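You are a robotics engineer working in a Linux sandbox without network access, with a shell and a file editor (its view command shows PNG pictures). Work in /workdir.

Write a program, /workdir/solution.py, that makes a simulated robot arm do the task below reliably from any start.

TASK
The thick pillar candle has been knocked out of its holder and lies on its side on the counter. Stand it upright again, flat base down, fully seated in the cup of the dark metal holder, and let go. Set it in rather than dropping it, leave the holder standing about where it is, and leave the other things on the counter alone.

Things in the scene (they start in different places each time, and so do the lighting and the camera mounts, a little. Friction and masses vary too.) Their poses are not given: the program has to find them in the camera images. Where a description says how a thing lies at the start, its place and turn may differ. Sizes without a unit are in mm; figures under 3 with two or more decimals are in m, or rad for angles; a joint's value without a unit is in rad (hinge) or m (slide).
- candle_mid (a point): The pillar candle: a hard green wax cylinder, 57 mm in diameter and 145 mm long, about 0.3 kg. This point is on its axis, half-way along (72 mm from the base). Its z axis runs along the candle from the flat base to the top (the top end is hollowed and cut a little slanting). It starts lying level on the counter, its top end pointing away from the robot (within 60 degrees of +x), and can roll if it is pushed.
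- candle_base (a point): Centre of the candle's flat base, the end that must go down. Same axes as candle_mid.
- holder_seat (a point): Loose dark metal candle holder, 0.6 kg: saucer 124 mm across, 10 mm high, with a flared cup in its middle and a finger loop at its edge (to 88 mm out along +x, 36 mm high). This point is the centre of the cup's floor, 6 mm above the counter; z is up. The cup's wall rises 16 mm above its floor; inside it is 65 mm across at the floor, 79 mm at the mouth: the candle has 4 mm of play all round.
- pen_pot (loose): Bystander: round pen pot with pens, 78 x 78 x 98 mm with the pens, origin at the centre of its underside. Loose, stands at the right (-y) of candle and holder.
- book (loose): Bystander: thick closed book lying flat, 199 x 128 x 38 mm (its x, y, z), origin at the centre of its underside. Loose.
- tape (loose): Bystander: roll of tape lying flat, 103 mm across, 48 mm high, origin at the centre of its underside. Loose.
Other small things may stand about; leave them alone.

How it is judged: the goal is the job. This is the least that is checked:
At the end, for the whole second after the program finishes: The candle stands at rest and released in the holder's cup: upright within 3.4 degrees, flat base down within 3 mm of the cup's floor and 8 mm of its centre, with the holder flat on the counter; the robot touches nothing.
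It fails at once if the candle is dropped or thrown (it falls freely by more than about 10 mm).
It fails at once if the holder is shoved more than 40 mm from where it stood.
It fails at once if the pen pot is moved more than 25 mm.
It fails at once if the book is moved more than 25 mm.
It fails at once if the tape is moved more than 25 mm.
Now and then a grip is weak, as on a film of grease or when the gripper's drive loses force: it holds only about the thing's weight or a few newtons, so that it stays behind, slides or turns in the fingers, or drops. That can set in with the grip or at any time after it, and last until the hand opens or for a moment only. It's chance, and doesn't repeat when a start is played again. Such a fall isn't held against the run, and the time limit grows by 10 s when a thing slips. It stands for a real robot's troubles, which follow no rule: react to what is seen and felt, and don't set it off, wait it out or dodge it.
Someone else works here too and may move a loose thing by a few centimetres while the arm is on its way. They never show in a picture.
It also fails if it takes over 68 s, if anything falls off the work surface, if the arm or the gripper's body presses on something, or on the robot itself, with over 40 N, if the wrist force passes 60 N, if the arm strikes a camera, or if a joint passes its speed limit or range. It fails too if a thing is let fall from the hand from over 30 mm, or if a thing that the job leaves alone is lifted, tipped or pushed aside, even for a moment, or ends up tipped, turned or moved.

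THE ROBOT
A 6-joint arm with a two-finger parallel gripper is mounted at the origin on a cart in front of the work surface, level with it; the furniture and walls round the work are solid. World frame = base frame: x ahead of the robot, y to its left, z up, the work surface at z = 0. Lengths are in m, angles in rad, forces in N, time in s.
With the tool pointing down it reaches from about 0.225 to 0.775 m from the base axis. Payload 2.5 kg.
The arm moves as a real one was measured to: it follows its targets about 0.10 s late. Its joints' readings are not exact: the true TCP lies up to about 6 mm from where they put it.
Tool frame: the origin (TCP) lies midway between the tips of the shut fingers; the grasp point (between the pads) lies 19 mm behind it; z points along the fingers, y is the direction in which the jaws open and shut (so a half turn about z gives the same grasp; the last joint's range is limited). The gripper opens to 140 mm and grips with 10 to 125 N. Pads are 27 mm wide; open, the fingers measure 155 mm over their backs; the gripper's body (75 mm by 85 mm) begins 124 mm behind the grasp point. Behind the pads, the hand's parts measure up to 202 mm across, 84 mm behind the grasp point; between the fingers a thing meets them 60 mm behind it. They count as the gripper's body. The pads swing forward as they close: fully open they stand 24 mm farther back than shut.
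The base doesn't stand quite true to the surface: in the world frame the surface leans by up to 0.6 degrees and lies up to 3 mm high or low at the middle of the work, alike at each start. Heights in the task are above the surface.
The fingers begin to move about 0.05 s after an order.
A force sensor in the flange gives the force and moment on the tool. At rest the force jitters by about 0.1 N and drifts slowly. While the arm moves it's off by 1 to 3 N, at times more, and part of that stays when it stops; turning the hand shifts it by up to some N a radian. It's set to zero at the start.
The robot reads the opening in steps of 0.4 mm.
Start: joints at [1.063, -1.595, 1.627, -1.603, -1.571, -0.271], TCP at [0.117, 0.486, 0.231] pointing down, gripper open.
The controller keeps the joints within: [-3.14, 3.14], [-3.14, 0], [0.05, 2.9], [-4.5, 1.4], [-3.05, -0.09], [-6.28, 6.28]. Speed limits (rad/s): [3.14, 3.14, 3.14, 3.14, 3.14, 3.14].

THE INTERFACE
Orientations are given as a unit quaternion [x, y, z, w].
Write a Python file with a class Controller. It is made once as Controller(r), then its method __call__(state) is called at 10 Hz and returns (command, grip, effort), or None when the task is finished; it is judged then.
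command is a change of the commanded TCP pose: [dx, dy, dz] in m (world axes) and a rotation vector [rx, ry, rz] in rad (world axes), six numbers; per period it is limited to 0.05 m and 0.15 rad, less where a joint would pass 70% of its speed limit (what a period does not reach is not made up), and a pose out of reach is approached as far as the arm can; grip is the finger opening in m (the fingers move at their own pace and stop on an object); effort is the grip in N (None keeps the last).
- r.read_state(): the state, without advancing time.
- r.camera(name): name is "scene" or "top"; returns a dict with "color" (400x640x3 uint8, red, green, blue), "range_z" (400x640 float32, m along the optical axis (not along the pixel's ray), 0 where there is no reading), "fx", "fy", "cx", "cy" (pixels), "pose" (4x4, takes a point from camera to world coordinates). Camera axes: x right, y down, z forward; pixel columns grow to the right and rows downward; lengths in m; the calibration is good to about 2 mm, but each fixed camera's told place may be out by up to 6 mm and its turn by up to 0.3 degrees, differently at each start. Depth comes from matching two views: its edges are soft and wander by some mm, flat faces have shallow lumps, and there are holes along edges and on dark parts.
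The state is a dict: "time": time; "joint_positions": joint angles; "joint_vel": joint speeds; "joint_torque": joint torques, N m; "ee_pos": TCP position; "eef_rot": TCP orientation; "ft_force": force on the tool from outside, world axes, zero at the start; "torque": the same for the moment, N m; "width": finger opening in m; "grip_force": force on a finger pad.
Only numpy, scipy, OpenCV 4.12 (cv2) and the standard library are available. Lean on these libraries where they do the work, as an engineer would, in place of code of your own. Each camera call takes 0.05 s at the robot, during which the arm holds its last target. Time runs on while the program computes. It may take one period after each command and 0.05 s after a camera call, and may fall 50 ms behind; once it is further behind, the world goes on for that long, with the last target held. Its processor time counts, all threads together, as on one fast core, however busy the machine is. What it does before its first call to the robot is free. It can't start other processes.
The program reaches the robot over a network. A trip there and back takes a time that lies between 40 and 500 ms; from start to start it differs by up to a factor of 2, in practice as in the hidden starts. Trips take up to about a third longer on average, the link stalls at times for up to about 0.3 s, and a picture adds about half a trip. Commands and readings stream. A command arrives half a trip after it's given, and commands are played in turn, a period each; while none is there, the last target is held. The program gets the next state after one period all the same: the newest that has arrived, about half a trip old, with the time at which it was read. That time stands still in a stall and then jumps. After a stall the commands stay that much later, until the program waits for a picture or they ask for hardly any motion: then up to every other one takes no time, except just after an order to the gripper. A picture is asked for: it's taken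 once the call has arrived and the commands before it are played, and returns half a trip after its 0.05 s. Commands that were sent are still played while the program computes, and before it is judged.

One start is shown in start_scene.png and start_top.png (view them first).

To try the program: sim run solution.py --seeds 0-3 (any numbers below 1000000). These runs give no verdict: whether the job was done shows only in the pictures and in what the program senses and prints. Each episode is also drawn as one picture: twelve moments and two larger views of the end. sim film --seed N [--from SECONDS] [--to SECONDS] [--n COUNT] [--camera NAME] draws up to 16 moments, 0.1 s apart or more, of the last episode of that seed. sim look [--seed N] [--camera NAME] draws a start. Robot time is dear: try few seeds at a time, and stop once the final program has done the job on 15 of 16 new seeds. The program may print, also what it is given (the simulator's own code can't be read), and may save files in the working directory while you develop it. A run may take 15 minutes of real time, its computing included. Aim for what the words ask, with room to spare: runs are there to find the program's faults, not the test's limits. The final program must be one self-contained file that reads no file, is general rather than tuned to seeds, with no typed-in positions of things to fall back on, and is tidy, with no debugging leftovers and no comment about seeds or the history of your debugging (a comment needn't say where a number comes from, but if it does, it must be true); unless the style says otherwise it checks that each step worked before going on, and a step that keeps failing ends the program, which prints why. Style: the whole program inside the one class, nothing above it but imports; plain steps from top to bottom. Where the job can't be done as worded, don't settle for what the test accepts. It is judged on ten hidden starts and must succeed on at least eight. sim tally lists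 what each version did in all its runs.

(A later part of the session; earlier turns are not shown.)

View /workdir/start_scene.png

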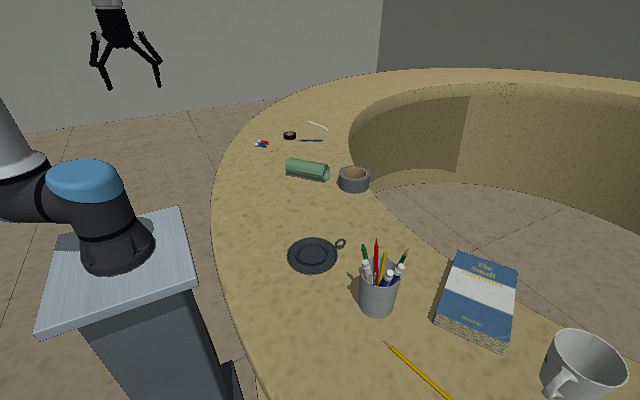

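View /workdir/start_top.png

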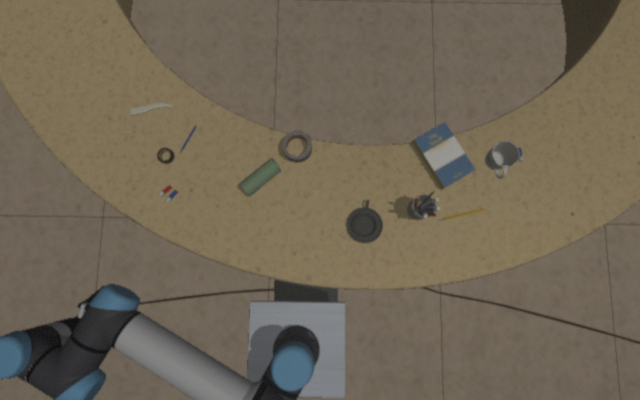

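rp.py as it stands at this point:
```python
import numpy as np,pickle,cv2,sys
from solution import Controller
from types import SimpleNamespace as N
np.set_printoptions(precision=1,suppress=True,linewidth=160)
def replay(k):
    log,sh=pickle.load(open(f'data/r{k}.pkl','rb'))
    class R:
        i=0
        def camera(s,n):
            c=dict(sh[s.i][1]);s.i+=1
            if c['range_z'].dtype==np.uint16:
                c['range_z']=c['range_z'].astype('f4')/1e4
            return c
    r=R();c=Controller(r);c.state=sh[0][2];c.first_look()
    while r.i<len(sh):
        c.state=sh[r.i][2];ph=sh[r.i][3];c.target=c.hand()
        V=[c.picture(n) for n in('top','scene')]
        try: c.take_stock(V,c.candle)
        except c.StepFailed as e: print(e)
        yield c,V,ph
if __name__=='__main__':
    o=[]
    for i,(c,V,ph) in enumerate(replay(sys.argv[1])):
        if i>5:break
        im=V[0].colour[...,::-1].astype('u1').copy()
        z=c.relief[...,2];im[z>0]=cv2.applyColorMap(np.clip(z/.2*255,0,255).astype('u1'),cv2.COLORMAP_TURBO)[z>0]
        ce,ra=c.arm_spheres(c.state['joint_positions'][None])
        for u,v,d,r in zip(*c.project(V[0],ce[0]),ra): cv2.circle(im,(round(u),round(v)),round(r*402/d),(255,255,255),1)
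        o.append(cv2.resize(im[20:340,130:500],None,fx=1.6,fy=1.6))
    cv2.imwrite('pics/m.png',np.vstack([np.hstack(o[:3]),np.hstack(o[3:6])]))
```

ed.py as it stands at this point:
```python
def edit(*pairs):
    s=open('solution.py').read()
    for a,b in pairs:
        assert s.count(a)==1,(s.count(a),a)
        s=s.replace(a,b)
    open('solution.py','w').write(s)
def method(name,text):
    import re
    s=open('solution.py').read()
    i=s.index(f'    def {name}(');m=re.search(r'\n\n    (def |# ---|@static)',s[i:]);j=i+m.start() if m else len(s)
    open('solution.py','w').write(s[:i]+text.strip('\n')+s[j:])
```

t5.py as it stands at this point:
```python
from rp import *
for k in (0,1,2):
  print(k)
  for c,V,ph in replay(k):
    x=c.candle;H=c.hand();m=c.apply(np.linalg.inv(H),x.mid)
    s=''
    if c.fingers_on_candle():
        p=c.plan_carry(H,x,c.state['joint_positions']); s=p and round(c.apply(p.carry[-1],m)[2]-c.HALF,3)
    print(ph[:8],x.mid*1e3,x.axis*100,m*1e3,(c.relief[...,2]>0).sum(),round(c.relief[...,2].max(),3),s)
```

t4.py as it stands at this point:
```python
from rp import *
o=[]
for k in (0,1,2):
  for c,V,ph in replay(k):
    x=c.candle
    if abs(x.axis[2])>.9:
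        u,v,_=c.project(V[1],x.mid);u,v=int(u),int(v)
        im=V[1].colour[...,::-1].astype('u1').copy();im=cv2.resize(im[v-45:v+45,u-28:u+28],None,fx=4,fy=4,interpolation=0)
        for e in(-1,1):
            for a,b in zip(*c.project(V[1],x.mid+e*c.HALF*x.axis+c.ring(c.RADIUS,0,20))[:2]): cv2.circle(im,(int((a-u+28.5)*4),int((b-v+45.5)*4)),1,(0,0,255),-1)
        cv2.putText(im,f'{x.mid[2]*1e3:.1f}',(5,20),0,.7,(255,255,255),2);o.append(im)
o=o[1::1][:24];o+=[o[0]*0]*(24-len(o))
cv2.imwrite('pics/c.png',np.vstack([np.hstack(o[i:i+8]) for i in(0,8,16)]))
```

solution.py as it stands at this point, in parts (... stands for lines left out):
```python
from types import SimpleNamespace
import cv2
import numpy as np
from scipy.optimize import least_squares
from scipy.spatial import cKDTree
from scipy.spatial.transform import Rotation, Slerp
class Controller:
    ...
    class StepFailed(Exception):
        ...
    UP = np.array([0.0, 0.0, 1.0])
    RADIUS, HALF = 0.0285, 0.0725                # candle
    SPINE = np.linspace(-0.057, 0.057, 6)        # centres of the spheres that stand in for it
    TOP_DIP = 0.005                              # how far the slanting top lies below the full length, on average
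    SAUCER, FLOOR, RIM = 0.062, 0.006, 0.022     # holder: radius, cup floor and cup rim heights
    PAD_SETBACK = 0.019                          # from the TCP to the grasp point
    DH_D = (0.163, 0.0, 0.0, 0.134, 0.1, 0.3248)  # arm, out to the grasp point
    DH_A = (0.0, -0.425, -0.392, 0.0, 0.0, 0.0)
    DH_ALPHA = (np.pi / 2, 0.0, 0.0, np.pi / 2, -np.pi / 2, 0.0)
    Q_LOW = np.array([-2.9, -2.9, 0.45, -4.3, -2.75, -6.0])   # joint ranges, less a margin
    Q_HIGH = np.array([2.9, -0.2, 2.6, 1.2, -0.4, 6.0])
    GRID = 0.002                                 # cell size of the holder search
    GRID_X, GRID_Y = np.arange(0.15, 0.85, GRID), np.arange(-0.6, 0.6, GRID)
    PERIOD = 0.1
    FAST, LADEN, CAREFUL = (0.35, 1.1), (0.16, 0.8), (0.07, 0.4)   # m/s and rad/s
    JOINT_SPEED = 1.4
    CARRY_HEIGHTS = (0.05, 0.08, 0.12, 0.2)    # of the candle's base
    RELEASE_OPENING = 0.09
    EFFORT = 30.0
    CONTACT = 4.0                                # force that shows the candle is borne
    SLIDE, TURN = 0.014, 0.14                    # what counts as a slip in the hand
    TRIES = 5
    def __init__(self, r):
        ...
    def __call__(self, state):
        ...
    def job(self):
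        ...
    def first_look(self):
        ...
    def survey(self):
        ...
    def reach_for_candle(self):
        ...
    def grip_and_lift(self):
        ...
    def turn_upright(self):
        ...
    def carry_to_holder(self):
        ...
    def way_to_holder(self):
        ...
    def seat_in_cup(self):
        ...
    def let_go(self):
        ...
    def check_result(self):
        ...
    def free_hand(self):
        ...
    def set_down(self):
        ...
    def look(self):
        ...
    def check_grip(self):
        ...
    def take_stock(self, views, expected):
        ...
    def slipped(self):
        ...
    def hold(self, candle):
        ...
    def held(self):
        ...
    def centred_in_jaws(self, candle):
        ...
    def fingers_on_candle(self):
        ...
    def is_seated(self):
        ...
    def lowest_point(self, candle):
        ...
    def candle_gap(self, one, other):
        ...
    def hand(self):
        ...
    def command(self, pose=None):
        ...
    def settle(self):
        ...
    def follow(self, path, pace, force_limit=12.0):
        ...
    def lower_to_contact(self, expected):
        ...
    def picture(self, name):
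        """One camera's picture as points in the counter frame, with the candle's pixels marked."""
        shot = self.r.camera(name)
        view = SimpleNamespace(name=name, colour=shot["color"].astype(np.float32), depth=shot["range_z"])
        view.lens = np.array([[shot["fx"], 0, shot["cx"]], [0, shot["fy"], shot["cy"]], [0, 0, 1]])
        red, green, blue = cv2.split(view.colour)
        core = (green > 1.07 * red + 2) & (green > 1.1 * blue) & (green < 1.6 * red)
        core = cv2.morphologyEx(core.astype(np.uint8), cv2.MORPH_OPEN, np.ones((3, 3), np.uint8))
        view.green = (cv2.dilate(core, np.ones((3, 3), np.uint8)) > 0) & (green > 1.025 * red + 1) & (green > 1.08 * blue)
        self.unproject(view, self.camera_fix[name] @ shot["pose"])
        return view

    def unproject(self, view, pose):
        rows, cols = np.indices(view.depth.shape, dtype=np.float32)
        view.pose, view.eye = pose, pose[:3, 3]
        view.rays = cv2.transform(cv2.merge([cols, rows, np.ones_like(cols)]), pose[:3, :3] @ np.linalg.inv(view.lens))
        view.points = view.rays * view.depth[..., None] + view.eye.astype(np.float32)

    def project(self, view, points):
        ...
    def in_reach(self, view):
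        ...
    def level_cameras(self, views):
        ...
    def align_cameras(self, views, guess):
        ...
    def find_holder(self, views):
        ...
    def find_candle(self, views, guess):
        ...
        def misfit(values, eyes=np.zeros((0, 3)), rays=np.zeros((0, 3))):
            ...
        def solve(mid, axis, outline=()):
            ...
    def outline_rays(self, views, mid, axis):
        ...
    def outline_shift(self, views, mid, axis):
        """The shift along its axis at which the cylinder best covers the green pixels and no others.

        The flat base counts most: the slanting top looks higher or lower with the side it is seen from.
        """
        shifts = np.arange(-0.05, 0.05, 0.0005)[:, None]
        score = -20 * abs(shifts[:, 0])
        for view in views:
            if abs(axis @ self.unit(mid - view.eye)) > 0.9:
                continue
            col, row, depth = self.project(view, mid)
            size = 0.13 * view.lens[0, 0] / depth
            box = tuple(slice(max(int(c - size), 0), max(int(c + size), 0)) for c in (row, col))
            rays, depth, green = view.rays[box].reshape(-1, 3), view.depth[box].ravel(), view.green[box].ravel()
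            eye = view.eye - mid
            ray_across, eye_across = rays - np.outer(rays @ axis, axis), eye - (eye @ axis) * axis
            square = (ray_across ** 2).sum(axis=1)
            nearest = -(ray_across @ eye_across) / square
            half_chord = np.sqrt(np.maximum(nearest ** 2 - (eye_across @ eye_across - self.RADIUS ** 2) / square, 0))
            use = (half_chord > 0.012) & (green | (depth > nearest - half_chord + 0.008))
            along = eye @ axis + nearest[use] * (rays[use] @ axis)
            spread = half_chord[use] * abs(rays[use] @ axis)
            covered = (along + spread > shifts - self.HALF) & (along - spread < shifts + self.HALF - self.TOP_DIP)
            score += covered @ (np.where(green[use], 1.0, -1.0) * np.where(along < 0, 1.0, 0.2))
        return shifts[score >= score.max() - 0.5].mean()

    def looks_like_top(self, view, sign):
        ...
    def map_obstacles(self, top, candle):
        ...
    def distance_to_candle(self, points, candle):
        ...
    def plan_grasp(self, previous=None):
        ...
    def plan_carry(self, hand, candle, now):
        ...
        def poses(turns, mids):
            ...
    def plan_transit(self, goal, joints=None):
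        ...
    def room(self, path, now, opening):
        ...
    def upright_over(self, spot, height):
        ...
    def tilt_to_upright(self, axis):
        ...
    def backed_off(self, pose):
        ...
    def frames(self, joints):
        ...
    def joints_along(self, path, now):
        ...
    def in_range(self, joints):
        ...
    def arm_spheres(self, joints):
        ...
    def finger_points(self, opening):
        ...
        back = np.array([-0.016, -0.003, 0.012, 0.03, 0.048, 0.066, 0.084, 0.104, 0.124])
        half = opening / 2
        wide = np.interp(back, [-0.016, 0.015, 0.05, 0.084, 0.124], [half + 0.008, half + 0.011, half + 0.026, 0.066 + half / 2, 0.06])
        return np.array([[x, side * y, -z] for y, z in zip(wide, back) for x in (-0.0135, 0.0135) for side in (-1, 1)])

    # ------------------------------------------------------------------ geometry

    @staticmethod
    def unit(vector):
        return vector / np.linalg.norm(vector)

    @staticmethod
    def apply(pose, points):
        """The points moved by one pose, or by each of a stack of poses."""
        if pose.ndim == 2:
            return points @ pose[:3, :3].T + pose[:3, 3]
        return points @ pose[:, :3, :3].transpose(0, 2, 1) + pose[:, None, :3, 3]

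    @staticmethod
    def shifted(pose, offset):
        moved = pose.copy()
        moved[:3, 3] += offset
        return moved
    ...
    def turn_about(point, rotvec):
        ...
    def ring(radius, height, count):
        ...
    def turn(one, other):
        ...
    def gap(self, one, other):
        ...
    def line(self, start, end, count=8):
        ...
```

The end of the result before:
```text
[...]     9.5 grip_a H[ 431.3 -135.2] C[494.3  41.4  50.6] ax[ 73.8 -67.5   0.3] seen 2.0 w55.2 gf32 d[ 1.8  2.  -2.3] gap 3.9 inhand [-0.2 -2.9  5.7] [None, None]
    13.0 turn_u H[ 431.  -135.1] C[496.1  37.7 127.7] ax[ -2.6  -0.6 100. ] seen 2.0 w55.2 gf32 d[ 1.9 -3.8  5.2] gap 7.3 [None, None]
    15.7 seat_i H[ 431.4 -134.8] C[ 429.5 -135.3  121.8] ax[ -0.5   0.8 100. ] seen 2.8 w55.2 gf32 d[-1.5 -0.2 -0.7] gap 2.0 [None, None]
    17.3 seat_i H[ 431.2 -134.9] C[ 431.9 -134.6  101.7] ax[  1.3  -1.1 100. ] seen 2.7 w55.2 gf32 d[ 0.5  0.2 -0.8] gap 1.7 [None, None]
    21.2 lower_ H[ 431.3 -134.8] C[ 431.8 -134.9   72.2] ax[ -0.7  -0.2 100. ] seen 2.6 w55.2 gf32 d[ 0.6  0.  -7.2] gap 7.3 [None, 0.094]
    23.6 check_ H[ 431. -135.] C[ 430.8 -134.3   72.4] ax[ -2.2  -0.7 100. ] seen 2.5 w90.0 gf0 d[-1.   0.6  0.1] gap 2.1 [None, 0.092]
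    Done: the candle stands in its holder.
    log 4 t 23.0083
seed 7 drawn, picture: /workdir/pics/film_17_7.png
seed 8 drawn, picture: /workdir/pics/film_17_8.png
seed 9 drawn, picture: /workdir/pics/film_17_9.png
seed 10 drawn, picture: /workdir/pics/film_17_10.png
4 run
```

```bash
cd /workdir; cat > t4.py <<'E'
from rp import *
o=[]
for k,ids in eval(sys.argv[1]):
  for i,(c,V,ph) in enumerate(replay(k)):
    x=c.candle
    if i in ids:
      col=[]
      for vw in V[::-1]:
        u,v,_=c.project(vw,x.mid);u,v=int(u),int(v);hh=45 if vw.name=='scene' else 25
        im=vw.colour[...,::-1].astype('u1').copy();m=im.copy();m[vw.green]=(m[vw.green]*.5+np.array([127,0,127])).astype('u1')
        sl=np.s_[v-hh:v+hh,u-28:u+28]
        im=cv2.resize(np.hstack([im[sl],m[sl]]),None,fx=3.5,fy=3.5,interpolation=0)
        for e in(-1,1):
            for a,b in zip(*c.project(vw,x.mid+e*c.HALF*x.axis+c.ring(c.RADIUS,0,20))[:2]): cv2.circle(im,(int((a-u+28.5)*3.5),int((b-v+hh+.5)*3.5)),1,(0,0,255),-1)
        col.append(im)
        print(k,i,vw.name,np.percentile(vw.colour[sl][vw.green[sl]],[10,50,90],axis=0).ravel() if vw.green[sl].any() else 0,c.counter_colour[vw.name])
      im=np.vstack(col);cv2.putText(im,f'{x.mid[2]*1e3:.1f}',(5,20),0,.7,(255,255,255),2);o.append(im)
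o+=[o[0]*0]*(10-len(o))
cv2.imwrite('pics/c.png',np.vstack([np.hstack(o[i:i+5]) for i in(0,5)]))
E
python3 t4.py "[(6,[0,4,5,6,7,9]),(4,[5,6]),(3,[5,7])]"
```

View /workdir/pics/c.png

```text
6 0 scene [ 79.  87.  64. 109. 127.  93. 131. 152. 110.] [203. 176. 119.]
6 0 top [ 66.4  72.6  57.2  85.   95.   74.  101.4 115.4  90.4] [159. 147. 106.]
6 4 scene [ 74.   80.9  60.   87.   99.5  72.  138.1 165.1 121. ] [203. 176. 119.]
6 4 top [ 70.1  77.4  62.7  96.  108.5  84.  116.  132.  102. ] [159. 147. 106.]
6 5 scene [ 80.  88.  64.  85.  95.  69. 124. 144. 107.] [203. 176. 119.]
6 5 top [ 53.8  60.8  48.8  93.  105.   82.  113.  128.2  99. ] [159. 147. 106.]
6 6 scene [ 78.   87.   63.   83.   92.   67.  138.  164.1 120. ] [203. 176. 119.]
6 6 top [ 53.   59.6  47.8  92.  104.   81.  113.  129.  100. ] [159. 147. 106.]
6 7 scene [ 79.   88.   64.   83.   92.   67.  140.  167.  122.2] [203. 176. 119.]
6 7 top [ 49.  54.  43.  90. 103.  80. 112. 127.  98.] [159. 147. 106.]
6 9 scene [ 81.   88.   63.6  85.   93.   68.  142.  167.  123. ] [203. 176. 119.]
6 9 top [ 56.  63.  53.  94. 107.  83. 115. 131. 101.] [159. 147. 106.]
4 5 scene [ 82.  92.  69.  92. 105.  78. 108. 126.  95.] [177. 157. 110.]
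4 5 top [ 82.   90.   73.   94.  105.   86.  107.  121.   97.8] [152. 132. 100.]
4 6 scene [ 82.1  92.   70.   92.  105.   79.  107.  127.   96. ] [177. 157. 110.]
4 6 top [ 81.  89.  72.  95. 105.  85. 108. 121.  98.] [152. 132. 100.]
3 5 scene [ 58.   66.   50.   65.   73.   55.  100.  123.7  96. ] [200. 181. 130.]
3 5 top [ 35.   40.   34.   75.   88.   71.   92.  108.   87.6] [138. 122.  92.]
3 7 scene [ 62.   70.   53.   67.   75.   57.  102.5 128.5 100. ] [200. 181. 130.]
3 7 top [ 36.6  41.   35.   75.   87.   72.   91.  106.   86. ] [138. 122.  92.]
```

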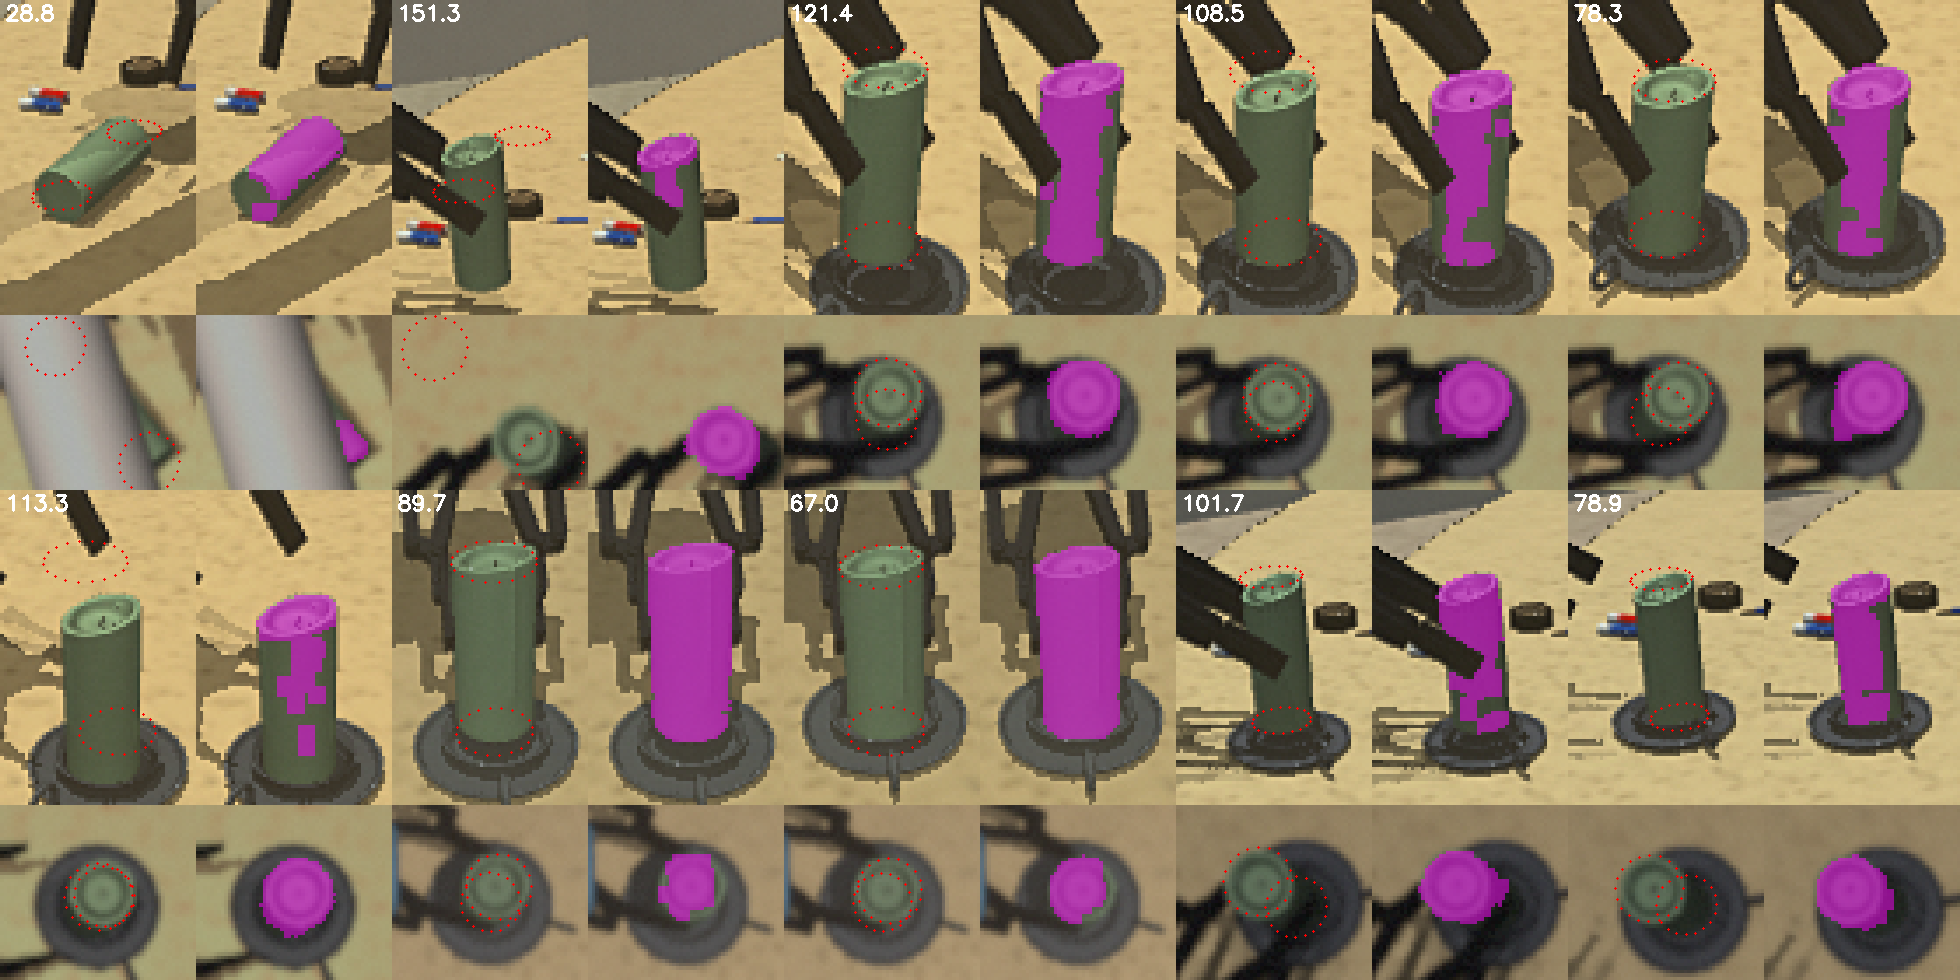

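```bash
cd /workdir; python3 - <<'E'
from ed import *
s=open('solution.py').read()
i=s.index("        red, green, blue = cv2.split(view.colour)");j=s.index("        self.unproject(view, self.camera_fix")
edit((s[i:j],"""        core = cv2.morphologyEx(self.is_green(cv2.blur(view.colour, (3, 3)), 0.125).astype(np.uint8), cv2.MORPH_OPEN, np.ones((3, 3)))
        view.green = (cv2.dilate(core, np.ones((5, 5))) > 0) & self.is_green(view.colour, 0.1)
"""),
("    def unproject(",'''    @staticmethod
    def is_green(colour, least):
        """Wax green, by a measure that hardly changes with shade or with the warmth of the light."""
        red, green, blue = cv2.split(cv2.log(colour + 4))
        return (green - red + 0.3 * (green - blue) > least) & (green - blue > 0.08) & (green - red < 0.45)

    def unproject('''),
("""            use = (half_chord > 0.012) & (green | (depth > nearest - half_chord + 0.008))
""","""            entry = nearest - half_chord
            hidden = (depth > 0) & (depth < entry - 0.006)
            if self.holder is not None and np.linalg.norm((mid - self.holder)[:2]) < 0.02:
                hidden |= view.eye[2] + entry * rays[:, 2] < self.RIM - 0.002
            use = (half_chord > 0.012) & (green | ~hidden)
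"""))
E
python3 t4.py "[(6,[0,4,5,6,7,9]),(4,[5,6]),(3,[5,7])]" >/dev/null
cat > t5.py <<'E'
from rp import *
for k in eval(sys.argv[1]):
  print(k)
  for c,V,ph in replay(k):
    x=c.candle;H=c.hand();m=c.apply(np.linalg.inv(H),x.mid)
    print(ph[:8],x.mid*1e3,x.axis*100,round(x.seen,1),(x.mid-c.holder)[:2]*1e3,*((m*1e3,H[:3,:3].T@x.axis*100) if c.fingers_on_candle() else ()))
E
python3 t5.py "0,1,2,3,4,5,6"
```

View /workdir/pics/c.png

```text
0
reach_fo [530.  135.3  26.8] [45.1 89.2 -1.2] 2.1 [ 54.1 199.9]
reach_fo [529.9 136.   27.4] [44.9 89.3 -1.7] 1.7 [ 54.  200.7]
grip_and [533.3 131.9  53. ] [49.  87.1  3.1] 1.8 [ 57.4 196.4] [-1.5  4.8  1.2] [ 78.9   4.6 -61.2]
free_han [541.3 136.  128. ] [51.8 -4.  85.4] 1.8 [ 65.4 200.6] [ 7.2 -0.7  2.7] [ 80.4   0.8 -59.5]
survey [509.1 137.9  73.4] [  1.4  -1.1 100. ] 2.0 [ 33.2 202.5]
reach_fo [509.4 138.4  74.3] [  1.5  -1.7 100. ] 2.0 [ 33.5 203. ]
reach_fo [509.2 138.3  73.8] [  0.9  -1.7 100. ] 2.0 [ 33.3 202.9]
reach_fo [509.4 138.8  73.5] [  1.2  -1.2 100. ] 1.9 [ 33.5 203.4]
reach_fo [509.3 138.5  74.2] [  1.1  -1.4 100. ] 1.9 [ 33.4 203. ]
grip_and [511.2 135.6  99.1] [  0.9  -0.7 100. ] 2.1 [ 35.3 200.3] [ 0.3 -3.3  3.6] [ 81.7   0.1 -57.7]
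turn_upr [511.5 136.4 123.6] [ -1.   -1.7 100. ] 2.1 [ 35.5 201.1] [-1.6 -3.1  4. ] [ 82.6   0.1 -56.4]
seat_in_ [474.8 -64.5 123.2] [  0.9  -0.8 100. ] 2.3 [-1.2  0.7] [-1.5 -2.7  6.2] [ 82.5  -0.7 -56.5]
seat_in_ [476.2 -65.2 104.3] [ -0.7   0.3 100. ] 2.3 [0.3 0. ] [-3.6 -2.7  6.9] [ 82.7  -0.4 -56.1]
lower_to [476.7 -64.9  81.3] [  0.4   0.7 100. ] 2.2 [0.7 0.2] [ 0.2 -2.9  3.5] [ 82.3  -0.2 -56.8]
check_re [476.8 -66.   79. ] [  0.   -1.3 100. ] 2.4 [ 0.6 -0.8]
1
reach_fo [ 515.7 -137.1   26.6] [92.2 38.8  0.9] 1.9 [   9.4 -312.4]
reach_fo [ 516.8 -136.6   26.6] [92.7 37.6  1.3] 1.9 [  10.6 -311.8]
reach_fo [ 515.9 -137.6   27.4] [92.6 37.8  2.3] 1.9 [   9.6 -312.9]
grip_and [ 516.8 -140.    52.4] [92.9 36.8  3. ] 1.6 [  10.5 -315.4] [-3.2  3.3  2.8] [ 80.6   0.5 -59.1]
turn_upr [ 521.5 -142.4  123.8] [ 1.2 -3.  99.9] 2.6 [  16.8 -317.4] [-1.4 -3.8  7.5] [ 82.    0.9 -57.2]
seat_in_ [503.8 174.5 124.6] [ -0.1  -0.4 100. ] 1.7 [-2.1 -0.7] [-3.1 -3.2  7.2] [ 82.5   1.3 -56.6]
seat_in_ [506.  175.5 103.9] [  0.    0.5 100. ] 1.7 [ 0.2 -0.2] [-5.4 -3.1  9.5] [ 82.6   1.  -56.3]
lower_to [506.1 176.6  77.5] [ -1.4  -0.3 100. ] 1.5 [0.1 1. ] [-4.8 -3.5  8.5] [ 82.2   2.2 -57. ]
check_re [506.7 175.4  77.9] [  0.9  -2.  100. ] 1.8 [0.3 0.1]
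2
reach_fo [590.8 139.7  27.2] [ 82.7 -56.2   0.5] 2.3 [ 22.1 375. ]
reach_fo [590.7 139.2  27.6] [ 82.6 -56.3   1.3] 2.1 [ 22.1 374.5]
reach_fo [590.5 139.1  27.8] [ 82.2 -56.9   1.3] 1.1 [ 21.9 374.4]
grip_and [590.7 139.7  52.6] [ 82.2 -57.    1. ] 1.1 [ 22.1 375.1] [-4.2 -1.5  1.8] [ 96.6   1.5 -25.7]
turn_upr [588.5 133.2 297.7] [ -2.2  -1.7 100. ] 2.4 [ 19.8 368.5] [ 1.6 -0.8  8.9] [ 96.8   3.  -25. ]
free_han [588.4 133.1 297.8] [-2.2 -2.5 99.9] 2.4 [ 19.7 368.4] [ 1.5 -0.9  9.1] [ 97.2   2.7 -23.3]
survey [588.7 134.8  73.5] [-3.  -1.7 99.9] 1.6 [ 20.1 370.2]
survey [589.  134.8  72.4] [-2.4 -2.5 99.9] 1.7 [ 20.4 370.1]
survey [588.9 134.8  74.1] [-3.3 -2.7 99.9] 1.6 [ 20.2 370.1]
survey [589.2 135.2  72.6] [-3.2 -2.4 99.9] 1.6 [ 20.5 370.6]
3
reach_fo [499.1 -69.6  28.5] [ 95.8 -28.7   1.8] 3.0 [  24.5 -270.3]
reach_fo [499.8 -69.5  28.6] [ 95.8 -28.5   1.2] 2.4 [  25.1 -270.3]
grip_and [496.4 -71.4  53.4] [ 95.4 -30.    2. ] 2.5 [  21.7 -272.3] [-3.8  2.7  2.9] [ 81.6   1.5 -57.7]
turn_upr [500.9 -72.9 123.3] [  1.5  -1.6 100. ] 2.4 [  27.6 -272.9] [ 0.4 -0.7  6.5] [ 82.8   1.4 -56.1]
seat_in_ [472.9 199.2 122.2] [ -0.7  -2.1 100. ] 1.8 [-1.2 -1.3] [ 0.4 -0.3  5.5] [ 83.1   3.4 -55.6]
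seat_in_ [474.6 201.3 100.4] [  0.6   1.9 100. ] 1.7 [0.4 0.3] [-1.8 -0.8  7.9] [ 82.4   1.5 -56.7]
lower_to [476.2 201.   78.9] [-3.2 -1.3 99.9] 1.6 [ 1.8 -0.1] [-1.3 -0.5  7.2] [ 83.6   1.9 -54.8]
check_re [479.  201.7  78.1] [  1.5  -1.6 100. ] 1.9 [4.2 0.7]
4
reach_fo [492.9  39.4  28.1] [ 73.  -68.4   1.5] 2.7 [ 62.  174.5]
reach_fo [492.8  39.1  27.9] [ 71.9 -69.4   2. ] 2.1 [ 61.8 174.1]
grip_and [494.5  41.1  50.7] [ 72.3 -69.1   0.4] 2.2 [ 63.4 176.1] [-0.5 -2.8  4.6] [ 82.6   1.9 -56.4]
turn_upr [496.4  38.3 116.2] [   2.4    0.  -100. ] 2.2 [ 65.5 173.3] [-3.  -5.2 11.9] [-81.9  -2.3  57.3]
seat_in_ [ 429.3 -134.7  107.5] [   0.3   -0.6 -100. ] 3.0 [-2.   0.1] [-5.5 -3.4 14.5] [-82.6  -2.9  56.3]
seat_in_ [ 431.9 -133.7   89.5] [  -1.     0.8 -100. ] 2.9 [0.7 1.2] [-5.7 -4.1 13.6] [-82.8  -1.9  56.1]
lower_to [ 431.9 -134.2   65.7] [   0.9    0.  -100. ] 2.7 [0.7 0.5] [-6.4 -3.9 13.7] [-83.1  -2.2  55.6]
check_re [ 431.2 -133.5   65.7] [   2.9    0.7 -100. ] 2.7 [0.2 1.6]
5
reach_fo [610.4 -41.4  27.5] [75.1 66.   1.3] 2.2 [ 106.1 -178.3]
reach_fo [610.5 -41.8  28.3] [75.3 65.7  1.6] 2.1 [ 106.1 -178.7]
reach_fo [610.1 -41.5  27.9] [75.7 65.3  2. ] 1.6 [ 105.9 -179. ]
grip_and [610.  -43.4  52. ] [75.1 66.   0. ] 1.6 [ 105.8 -181.2] [-2.8  1.   3.7] [ 82.8  -0.5 -56.1]
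turn_upr [617.9 -44.5 116.4] [  0.7   4.5 -99.9] 2.2 [ 113.8 -181.7] [-3.4 -5.5 11.6] [-84.4  -2.4  53.7]
seat_in_ [505.  136.6 114.9] [   0.8   -2.7 -100. ] 1.9 [ 0.9 -0.8] [-4.4 -5.6 13.2] [-82.8  -0.9  56. ]
seat_in_ [504.  138.4  95.9] [  -1.4   -0.  -100. ] 1.9 [-0.3  0.9] [-5.2 -6.2 13.6] [-83.1   0.2  55.7]
lower_to [504.3 137.2  71.9] [   0.4    0.7 -100. ] 1.8 [ 0.  -0.7] [-5.5 -6.  14.1] [-83.1  -0.4  55.6]
check_re [505.  137.   72.8] [  -1.1    1.4 -100. ] 2.0 [ 0.5 -0.6]
6
reach_fo [494.6 230.4  28.9] [79.1 61.2  1.8] 0.9 [ 29.3 374.3]
reach_fo [495.3 231.8  28.1] [77.6 63.  -1.5] 0.9 [ 30.  375.7]
reach_fo [494.3 229.9  29.2] [77.7 63.  -0.1] 0.9 [ 29.  373.8]
grip_and [495.5 229.1  52.4] [76.6 64.3 -0.2] 0.8 [ 30.2 373. ] [-3.   2.3  3. ] [ 81.6  -0.3 -57.8]
turn_upr [504.4 232.9 112.2] [  1.5   4.4 -99.9] 1.6 [ 39.  376.8] [-6.1 -4.9 14.1] [-81.8  -3.2  57.5]
seat_in_ [ 460.9 -143.3  115. ] [ -7.7  -2.4 -99.7] 2.9 [-4.7  0.4] [-7.3 -4.3 14.4] [-80.7  -0.8  59.1]
seat_in_ [ 464.1 -142.9   95.5] [ -1.5   3.2 -99.9] 2.7 [-1.5  0.8] [-9.3 -5.6 15.1] [-81.3  -2.8  58.1]
lower_to [ 463.8 -140.7   72.2] [ -4.1   7.1 -99.7] 2.5 [-0.3 -0.4] [-9.  -5.6 14.2] [-81.3  -2.4  58.2]
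free_han [ 463.5 -140.7   71.5] [ -4.4   6.5 -99.7] 2.6 [-0.5 -0.2] [-9.4 -5.6 15.2] [-80.9  -2.1  58.7]
survey [ 461.1 -139.4   68.3] [   0.3    0.9 -100. ] 2.6 [-2.6  1.5]
reach_fo [ 461.2 -139.    69.4] [   0.3    0.1 -100. ] 2.6 [-2.5  2.1]
reach_fo [ 461.2 -138.9   69.3] [   0.9    1.3 -100. ] 2.6 [-2.3  2.1]
survey [ 461.1 -139.2   68.6] [   0.9    0.7 -100. ] 2.6 [-2.8  1.8]
reach_fo [ 461.  -139.4   69.5] [   0.2   -0.3 -100. ] 2.6 [-2.7  1.6]
reach_fo [ 461.2 -138.9   68.2] [   0.6    0.6 -100. ] 2.7 [-2.5  2.1]
reach_fo [ 461.1 -139.2   69.5] [   0.3    0.5 -100. ] 2.6 [-2.2  1.9]
survey [ 461.  -139.6   68.4] [  -0.3   -0.3 -100. ] 2.7 [-2.7  1.4]
reach_fo [ 461.2 -138.9   68. ] [   0.3   -0.5 -100. ] 2.6 [-2.5  2.1]
reach_fo [ 461.3 -139.1   69.6] [   1.     1.6 -100. ] 2.6 [-2.5  1.9]
reach_fo [ 461.1 -139.1   69.4] [   0.7    0.5 -100. ] 2.7 [-2.8  2. ]
reach_fo [ 461.  -139.3   69.7] [   0.8    1.  -100. ] 2.6 [-2.8  1.7]
reach_fo [ 461.1 -139.    68.4] [   0.5    0.1 -100. ] 2.7 [-2.5  1.7]
survey [ 461.  -139.2   68.9] [   1.1    1.1 -100. ] 2.6 [-2.8  1.8]
```

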